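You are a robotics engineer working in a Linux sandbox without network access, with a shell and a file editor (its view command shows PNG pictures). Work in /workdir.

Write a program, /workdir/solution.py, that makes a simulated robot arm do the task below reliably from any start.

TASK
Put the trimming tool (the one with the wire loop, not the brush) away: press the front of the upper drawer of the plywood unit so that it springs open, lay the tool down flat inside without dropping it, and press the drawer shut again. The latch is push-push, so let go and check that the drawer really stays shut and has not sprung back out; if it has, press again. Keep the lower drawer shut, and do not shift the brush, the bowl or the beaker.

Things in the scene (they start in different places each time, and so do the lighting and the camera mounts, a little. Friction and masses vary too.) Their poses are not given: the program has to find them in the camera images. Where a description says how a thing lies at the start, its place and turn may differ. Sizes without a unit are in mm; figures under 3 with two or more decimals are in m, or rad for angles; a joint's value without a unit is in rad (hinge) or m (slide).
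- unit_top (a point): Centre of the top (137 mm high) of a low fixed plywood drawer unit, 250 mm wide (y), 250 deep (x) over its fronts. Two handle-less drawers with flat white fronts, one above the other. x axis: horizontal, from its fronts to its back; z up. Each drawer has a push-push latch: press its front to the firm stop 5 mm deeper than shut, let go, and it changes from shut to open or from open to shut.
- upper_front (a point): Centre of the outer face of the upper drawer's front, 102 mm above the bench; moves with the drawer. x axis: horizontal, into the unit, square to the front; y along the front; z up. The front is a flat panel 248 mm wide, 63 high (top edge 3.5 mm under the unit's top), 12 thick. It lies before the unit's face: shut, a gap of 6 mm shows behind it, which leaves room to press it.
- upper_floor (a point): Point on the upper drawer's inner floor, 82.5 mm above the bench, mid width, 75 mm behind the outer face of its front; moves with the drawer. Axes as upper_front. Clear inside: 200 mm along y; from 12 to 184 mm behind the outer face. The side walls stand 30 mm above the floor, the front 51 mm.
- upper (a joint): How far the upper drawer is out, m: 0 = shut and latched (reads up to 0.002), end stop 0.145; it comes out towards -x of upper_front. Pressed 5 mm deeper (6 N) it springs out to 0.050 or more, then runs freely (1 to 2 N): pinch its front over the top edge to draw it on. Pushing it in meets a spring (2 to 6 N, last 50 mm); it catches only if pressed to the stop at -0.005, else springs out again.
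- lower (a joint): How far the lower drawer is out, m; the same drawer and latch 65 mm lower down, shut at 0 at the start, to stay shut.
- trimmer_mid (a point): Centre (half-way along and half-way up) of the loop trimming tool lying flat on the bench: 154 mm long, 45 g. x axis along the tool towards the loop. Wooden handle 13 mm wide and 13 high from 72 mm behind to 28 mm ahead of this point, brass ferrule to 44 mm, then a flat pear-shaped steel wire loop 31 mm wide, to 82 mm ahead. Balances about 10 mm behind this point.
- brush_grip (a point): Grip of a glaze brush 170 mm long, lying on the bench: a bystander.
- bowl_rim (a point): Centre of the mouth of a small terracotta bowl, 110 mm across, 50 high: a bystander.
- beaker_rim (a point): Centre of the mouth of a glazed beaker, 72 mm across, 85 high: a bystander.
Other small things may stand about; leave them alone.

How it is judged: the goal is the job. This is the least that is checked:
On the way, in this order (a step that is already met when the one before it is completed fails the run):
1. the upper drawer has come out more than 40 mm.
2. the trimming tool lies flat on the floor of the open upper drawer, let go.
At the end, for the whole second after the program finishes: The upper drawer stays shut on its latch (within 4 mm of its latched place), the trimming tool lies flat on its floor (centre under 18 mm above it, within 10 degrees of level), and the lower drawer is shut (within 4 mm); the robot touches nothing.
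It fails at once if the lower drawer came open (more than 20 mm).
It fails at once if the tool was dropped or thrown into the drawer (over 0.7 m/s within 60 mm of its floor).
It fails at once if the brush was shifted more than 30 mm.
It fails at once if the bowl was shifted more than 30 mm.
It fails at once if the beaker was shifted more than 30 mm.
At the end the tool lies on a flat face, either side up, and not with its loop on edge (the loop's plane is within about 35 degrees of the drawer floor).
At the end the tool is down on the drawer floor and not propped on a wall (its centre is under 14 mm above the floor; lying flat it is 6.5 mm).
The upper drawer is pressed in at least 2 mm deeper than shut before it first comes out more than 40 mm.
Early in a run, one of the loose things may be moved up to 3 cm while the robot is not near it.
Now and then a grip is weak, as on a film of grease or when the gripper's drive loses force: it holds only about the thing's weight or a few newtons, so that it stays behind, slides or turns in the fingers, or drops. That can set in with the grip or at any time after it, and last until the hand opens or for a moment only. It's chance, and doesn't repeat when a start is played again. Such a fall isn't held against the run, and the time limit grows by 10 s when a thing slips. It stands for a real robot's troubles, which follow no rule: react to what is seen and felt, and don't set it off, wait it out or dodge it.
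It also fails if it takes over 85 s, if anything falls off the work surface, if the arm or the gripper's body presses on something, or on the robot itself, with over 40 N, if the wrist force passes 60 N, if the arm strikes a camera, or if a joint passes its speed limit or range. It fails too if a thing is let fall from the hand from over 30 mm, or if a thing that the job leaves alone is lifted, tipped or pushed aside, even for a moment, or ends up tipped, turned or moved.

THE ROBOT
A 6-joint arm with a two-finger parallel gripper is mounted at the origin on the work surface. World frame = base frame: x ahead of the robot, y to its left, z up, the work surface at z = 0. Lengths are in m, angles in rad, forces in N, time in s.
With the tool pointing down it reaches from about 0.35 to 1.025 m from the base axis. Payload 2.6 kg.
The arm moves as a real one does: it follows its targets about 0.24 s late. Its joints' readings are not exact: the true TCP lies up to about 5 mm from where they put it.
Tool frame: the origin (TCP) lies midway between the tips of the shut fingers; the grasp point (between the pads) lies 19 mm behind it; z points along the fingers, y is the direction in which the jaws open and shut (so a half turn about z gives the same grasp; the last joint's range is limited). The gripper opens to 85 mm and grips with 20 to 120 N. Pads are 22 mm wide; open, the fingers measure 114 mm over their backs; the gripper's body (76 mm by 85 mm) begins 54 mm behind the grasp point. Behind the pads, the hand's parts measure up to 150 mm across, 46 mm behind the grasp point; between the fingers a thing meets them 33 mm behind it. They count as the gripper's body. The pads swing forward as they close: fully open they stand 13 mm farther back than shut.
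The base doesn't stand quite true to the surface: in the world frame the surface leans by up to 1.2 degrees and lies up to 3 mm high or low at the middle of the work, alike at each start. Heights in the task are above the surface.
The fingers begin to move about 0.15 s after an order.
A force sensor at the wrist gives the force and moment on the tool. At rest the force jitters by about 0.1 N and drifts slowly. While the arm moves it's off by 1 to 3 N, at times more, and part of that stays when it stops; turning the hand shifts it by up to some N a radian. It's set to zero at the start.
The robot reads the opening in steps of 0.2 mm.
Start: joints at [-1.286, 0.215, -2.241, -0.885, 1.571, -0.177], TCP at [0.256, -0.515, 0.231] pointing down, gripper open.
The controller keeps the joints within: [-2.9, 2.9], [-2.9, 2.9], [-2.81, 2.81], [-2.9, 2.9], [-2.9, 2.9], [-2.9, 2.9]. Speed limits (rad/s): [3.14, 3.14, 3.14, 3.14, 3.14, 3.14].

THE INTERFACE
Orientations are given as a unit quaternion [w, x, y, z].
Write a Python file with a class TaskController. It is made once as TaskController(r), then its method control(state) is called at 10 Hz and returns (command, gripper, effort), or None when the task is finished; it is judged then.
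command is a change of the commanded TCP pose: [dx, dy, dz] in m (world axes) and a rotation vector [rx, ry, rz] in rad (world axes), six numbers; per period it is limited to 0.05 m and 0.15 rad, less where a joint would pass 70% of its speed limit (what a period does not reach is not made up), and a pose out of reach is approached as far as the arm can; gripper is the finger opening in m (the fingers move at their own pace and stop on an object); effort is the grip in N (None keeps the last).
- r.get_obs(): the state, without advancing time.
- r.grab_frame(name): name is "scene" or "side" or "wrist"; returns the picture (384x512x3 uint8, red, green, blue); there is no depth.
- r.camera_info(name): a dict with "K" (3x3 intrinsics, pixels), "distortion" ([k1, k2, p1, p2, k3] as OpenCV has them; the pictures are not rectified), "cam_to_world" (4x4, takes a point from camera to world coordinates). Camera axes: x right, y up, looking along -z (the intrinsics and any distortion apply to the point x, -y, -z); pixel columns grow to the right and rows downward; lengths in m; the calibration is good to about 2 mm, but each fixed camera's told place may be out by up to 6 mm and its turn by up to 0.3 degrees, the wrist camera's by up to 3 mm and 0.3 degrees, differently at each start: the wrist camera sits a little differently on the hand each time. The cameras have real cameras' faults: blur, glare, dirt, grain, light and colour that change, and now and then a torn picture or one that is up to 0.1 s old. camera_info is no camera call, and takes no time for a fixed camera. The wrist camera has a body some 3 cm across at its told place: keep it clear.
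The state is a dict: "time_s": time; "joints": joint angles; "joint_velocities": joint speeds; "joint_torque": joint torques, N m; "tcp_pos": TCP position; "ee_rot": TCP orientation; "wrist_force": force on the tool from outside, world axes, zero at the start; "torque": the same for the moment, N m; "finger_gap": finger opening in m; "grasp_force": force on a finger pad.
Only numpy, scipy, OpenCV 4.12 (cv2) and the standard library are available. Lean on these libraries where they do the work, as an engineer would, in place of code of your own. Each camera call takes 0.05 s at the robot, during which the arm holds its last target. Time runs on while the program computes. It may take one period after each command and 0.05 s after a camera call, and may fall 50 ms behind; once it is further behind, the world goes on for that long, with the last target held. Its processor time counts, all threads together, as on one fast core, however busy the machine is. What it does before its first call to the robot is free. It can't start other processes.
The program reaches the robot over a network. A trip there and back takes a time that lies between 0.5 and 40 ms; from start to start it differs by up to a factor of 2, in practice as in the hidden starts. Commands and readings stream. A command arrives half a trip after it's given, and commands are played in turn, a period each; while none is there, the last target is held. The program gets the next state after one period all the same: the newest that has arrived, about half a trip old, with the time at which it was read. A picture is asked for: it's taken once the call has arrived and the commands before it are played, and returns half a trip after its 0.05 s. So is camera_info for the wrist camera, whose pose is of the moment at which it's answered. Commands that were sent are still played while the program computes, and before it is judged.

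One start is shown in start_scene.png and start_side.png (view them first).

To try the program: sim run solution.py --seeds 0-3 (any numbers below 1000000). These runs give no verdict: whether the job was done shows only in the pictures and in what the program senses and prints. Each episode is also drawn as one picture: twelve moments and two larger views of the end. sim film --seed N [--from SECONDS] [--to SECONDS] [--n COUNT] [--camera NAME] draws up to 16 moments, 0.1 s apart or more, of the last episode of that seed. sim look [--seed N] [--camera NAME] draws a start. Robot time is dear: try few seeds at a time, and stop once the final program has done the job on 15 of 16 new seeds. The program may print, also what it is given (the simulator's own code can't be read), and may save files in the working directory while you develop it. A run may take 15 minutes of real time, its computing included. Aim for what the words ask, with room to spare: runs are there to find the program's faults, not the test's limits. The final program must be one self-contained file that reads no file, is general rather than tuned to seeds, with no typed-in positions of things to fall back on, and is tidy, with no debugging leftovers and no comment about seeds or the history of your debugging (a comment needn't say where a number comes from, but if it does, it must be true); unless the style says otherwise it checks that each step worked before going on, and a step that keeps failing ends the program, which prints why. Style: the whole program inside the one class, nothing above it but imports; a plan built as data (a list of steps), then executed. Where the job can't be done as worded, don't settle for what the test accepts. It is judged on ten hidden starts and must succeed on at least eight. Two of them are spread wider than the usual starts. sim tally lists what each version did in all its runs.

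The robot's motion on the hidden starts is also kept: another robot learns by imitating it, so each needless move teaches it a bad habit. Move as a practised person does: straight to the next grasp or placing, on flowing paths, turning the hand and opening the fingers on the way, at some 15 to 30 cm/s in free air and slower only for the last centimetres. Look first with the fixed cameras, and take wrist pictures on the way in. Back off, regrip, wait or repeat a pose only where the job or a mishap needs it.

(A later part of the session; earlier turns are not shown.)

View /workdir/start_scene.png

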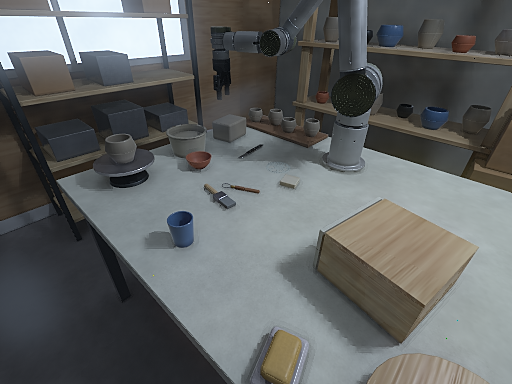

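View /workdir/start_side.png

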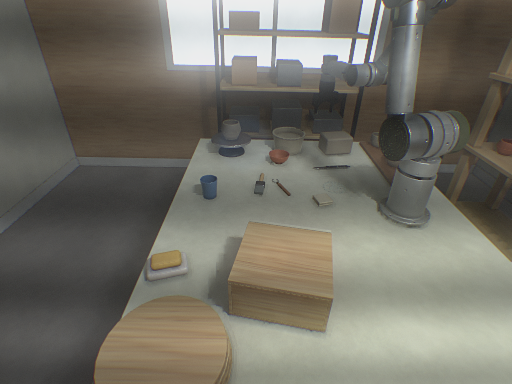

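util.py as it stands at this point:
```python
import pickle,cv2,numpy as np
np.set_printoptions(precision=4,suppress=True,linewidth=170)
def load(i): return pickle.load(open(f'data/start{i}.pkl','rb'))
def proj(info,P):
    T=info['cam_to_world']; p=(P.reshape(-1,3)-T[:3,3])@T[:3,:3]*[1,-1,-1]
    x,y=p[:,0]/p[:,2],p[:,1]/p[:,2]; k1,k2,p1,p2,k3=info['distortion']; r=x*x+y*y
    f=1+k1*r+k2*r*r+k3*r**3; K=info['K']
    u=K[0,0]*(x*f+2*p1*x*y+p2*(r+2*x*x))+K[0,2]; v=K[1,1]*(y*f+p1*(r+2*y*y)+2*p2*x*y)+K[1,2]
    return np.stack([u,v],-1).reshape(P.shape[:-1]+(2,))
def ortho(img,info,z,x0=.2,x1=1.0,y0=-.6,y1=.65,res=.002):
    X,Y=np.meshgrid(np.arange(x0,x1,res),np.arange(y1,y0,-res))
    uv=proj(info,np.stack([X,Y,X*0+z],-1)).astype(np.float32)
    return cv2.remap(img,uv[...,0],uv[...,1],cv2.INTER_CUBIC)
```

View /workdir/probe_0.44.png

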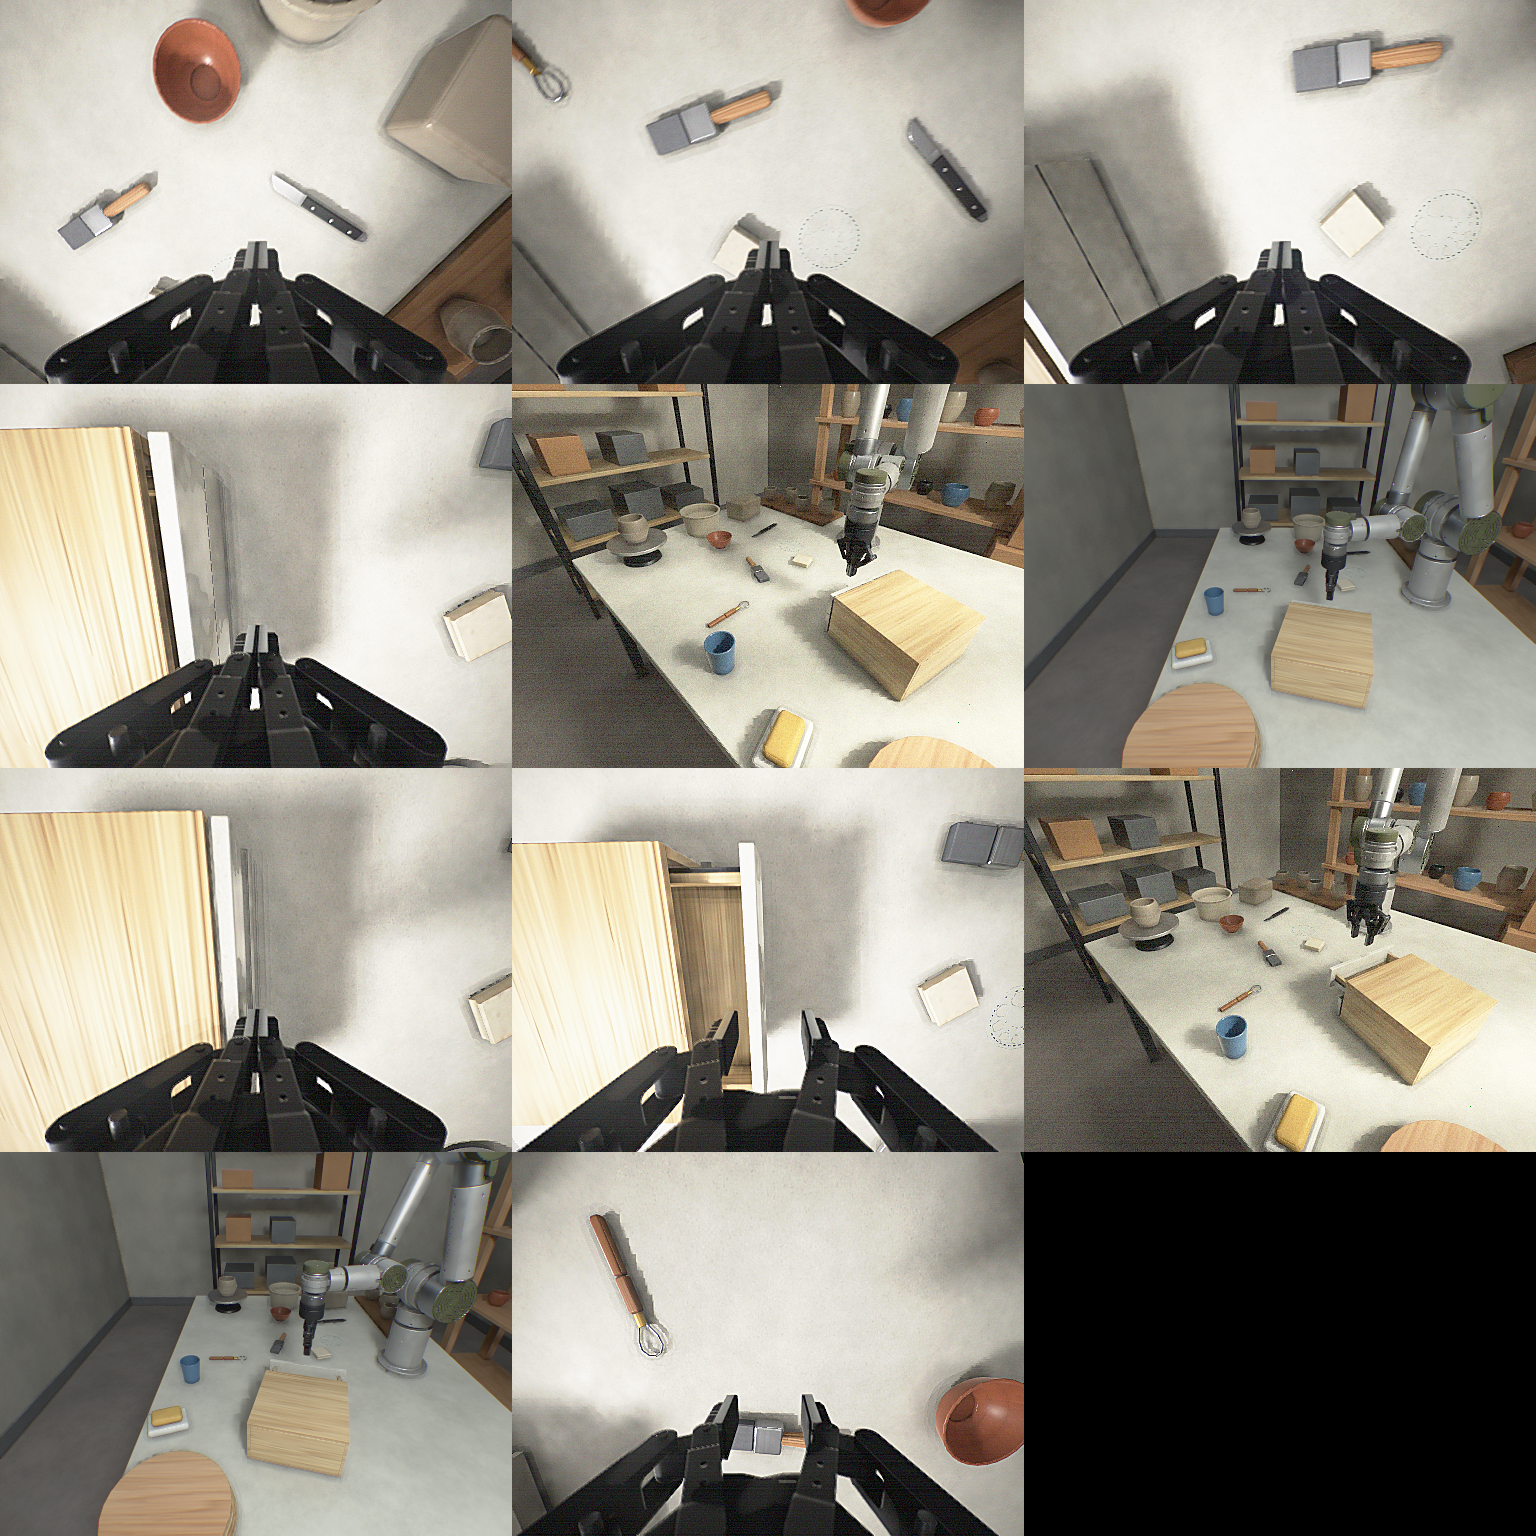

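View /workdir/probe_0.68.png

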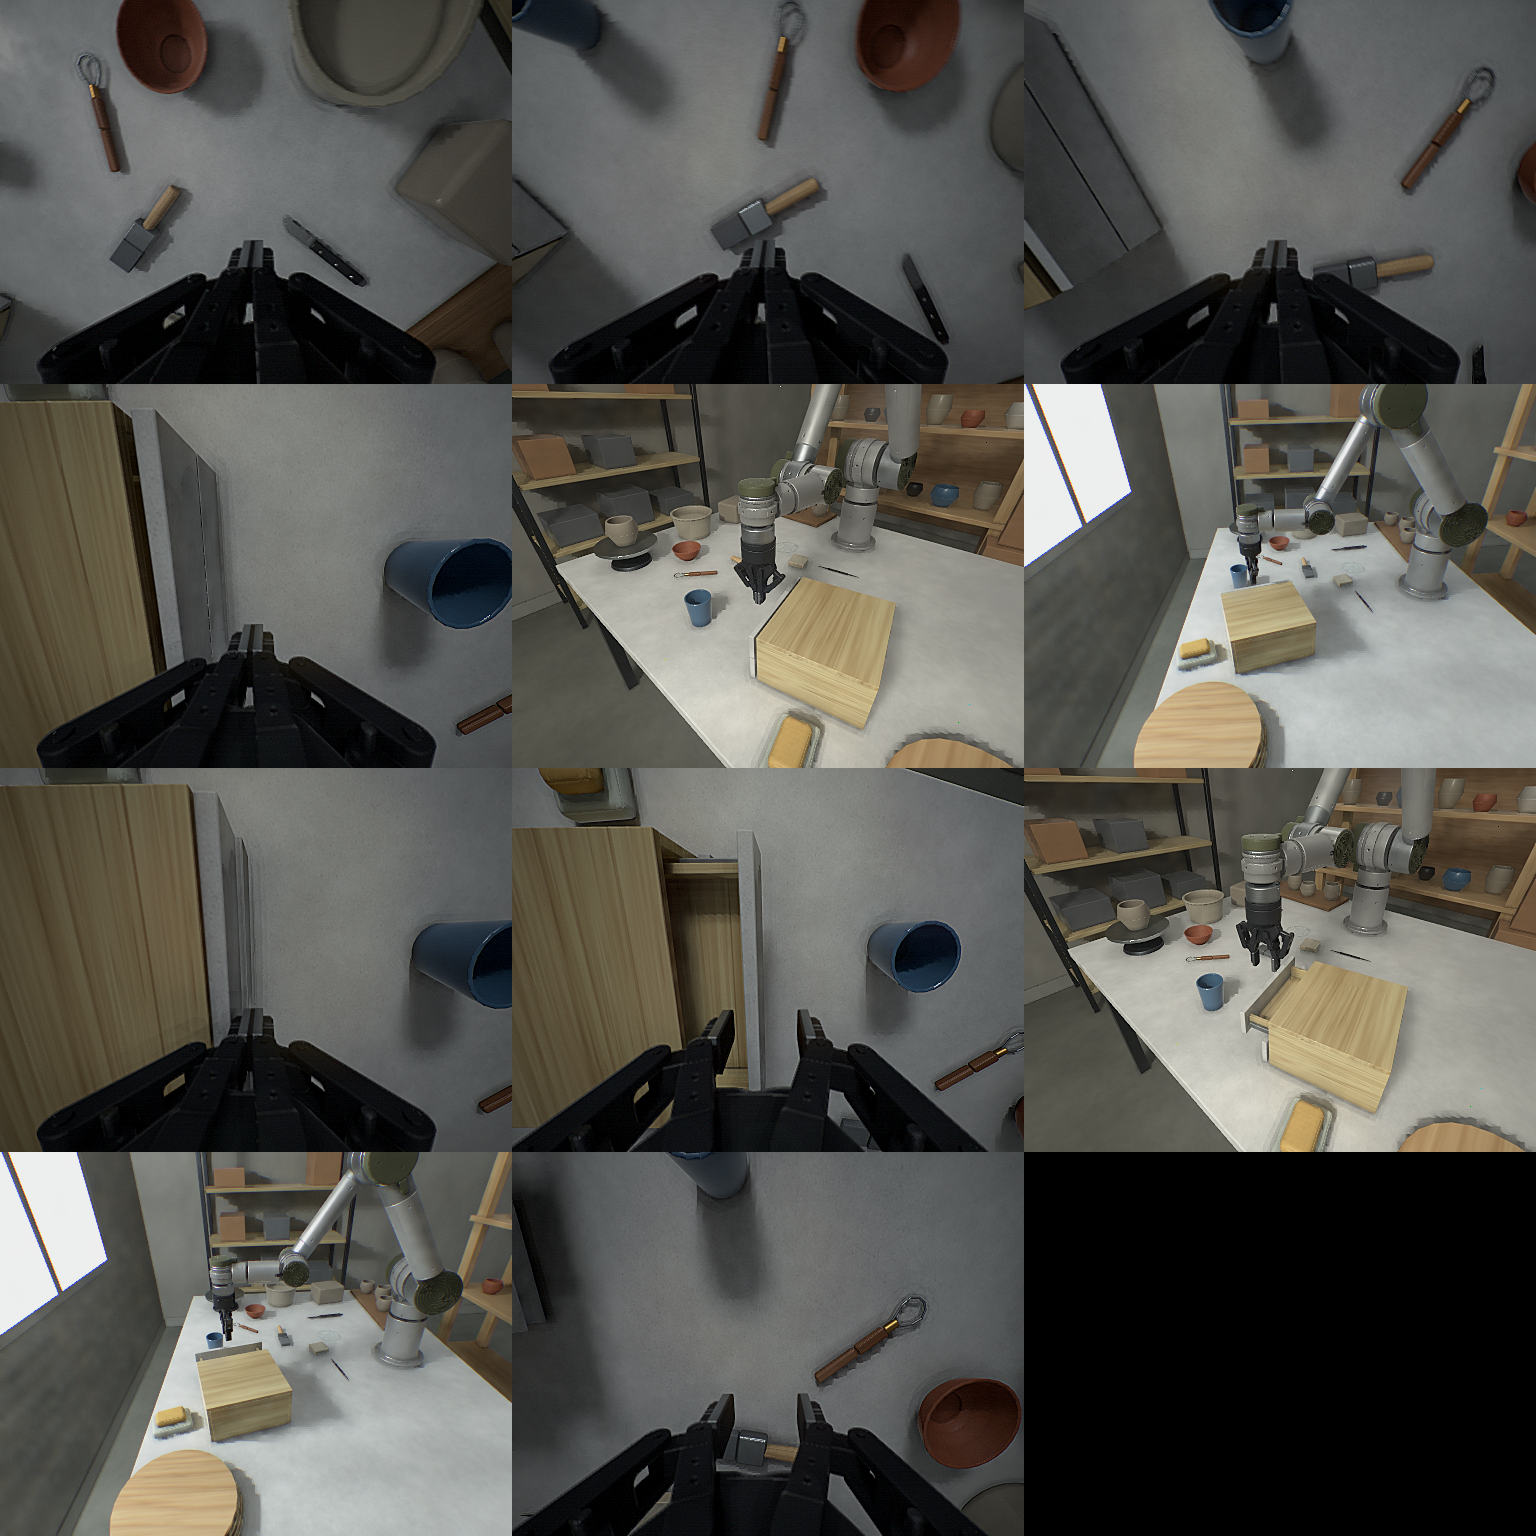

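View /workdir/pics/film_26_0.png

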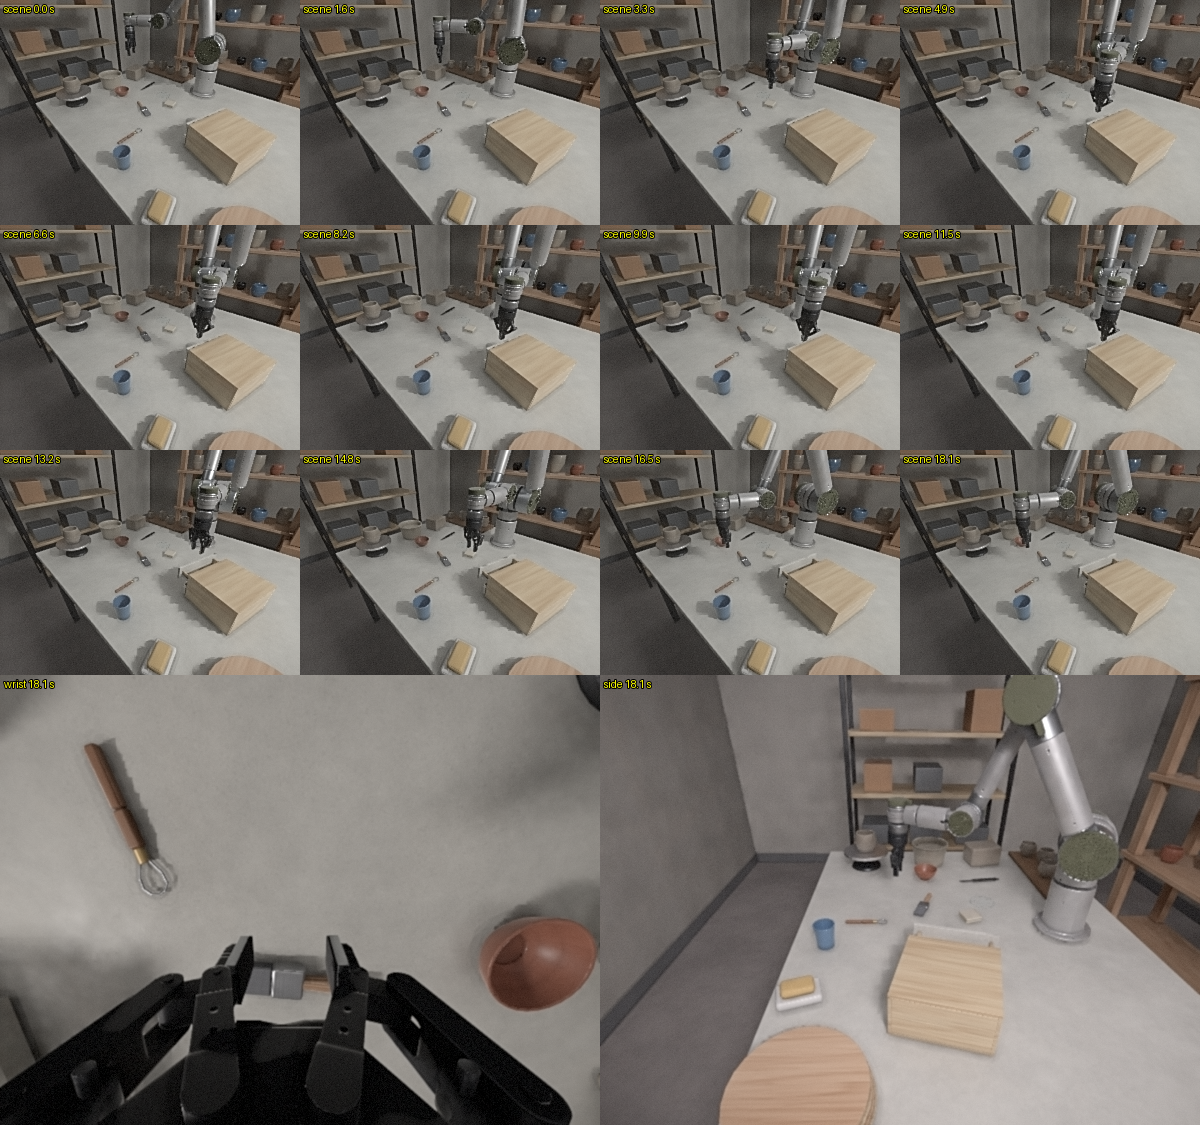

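```bash
cd /workdir; python3 - <<'E'
from util import *
import glob
from scipy.optimize import nnls
A=[];b=[]
D=np.arange(.1,.85,.1)
for f in sorted(glob.glob('data/probe_*')):
    log,pics,u=pickle.load(open(f,'rb'))
    t=np.array([l[0]['time_s'] for l in log]); c=np.array([l[1] for l in log]); m=np.array([l[0]['tcp_pos'] for l in log])
    ti=np.r_[t[1:]-.1,t[-1]]
    T=np.c_[ti,ti+.0999].ravel(); C=np.stack([np.vstack([c[:1],c[:-1]]),c],1).reshape(-1,3)
    X=np.stack([np.interp(t-d,T,C[:,1]) for d in D],1)
    ok=(t<6)|(t>13.5)
    ok=ok[1:]&ok[:-1]
    A.append(np.diff(X,axis=0)[ok]);b.append(np.diff(m[:,1])[ok])
w,r=nnls(np.vstack(A),np.concatenate(b));print(D,w,w.sum(),w@D,r)
# colours of the tool
log,pics,u=pickle.load(open('data/probe_0.44.pkl','rb')); a=pics[-1]
o=ortho(a[2],a[4],.004,.6,.8,-.07,.01,.00025)
log,pics,u=pickle.load(open('data/probe_0.68.pkl','rb')); a=pics[-1]
o2=ortho(a[2],a[4],.004,.51,.71,-.4,-.22,.00025)
cv2.imwrite('o.png',np.vstack([o[:,:800],o2[:,:800]])[...,::-1])
E
```

View /workdir/o.png

```text
[0.1 0.2 0.3 0.4 0.5 0.6 0.7 0.8] [0.1055 0.4045 0.262  0.1387 0.0557 0.027  0.     0.004 ] 0.9973983004279952 0.27280431530067534 0.005695823276159749
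```

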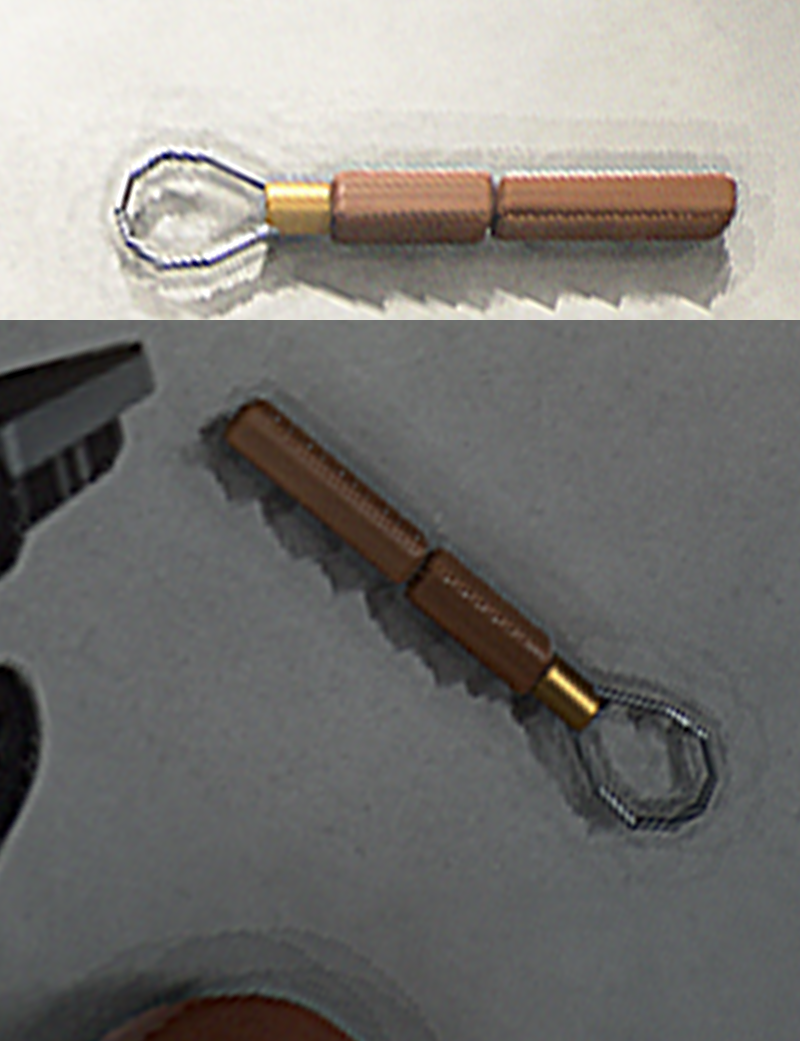

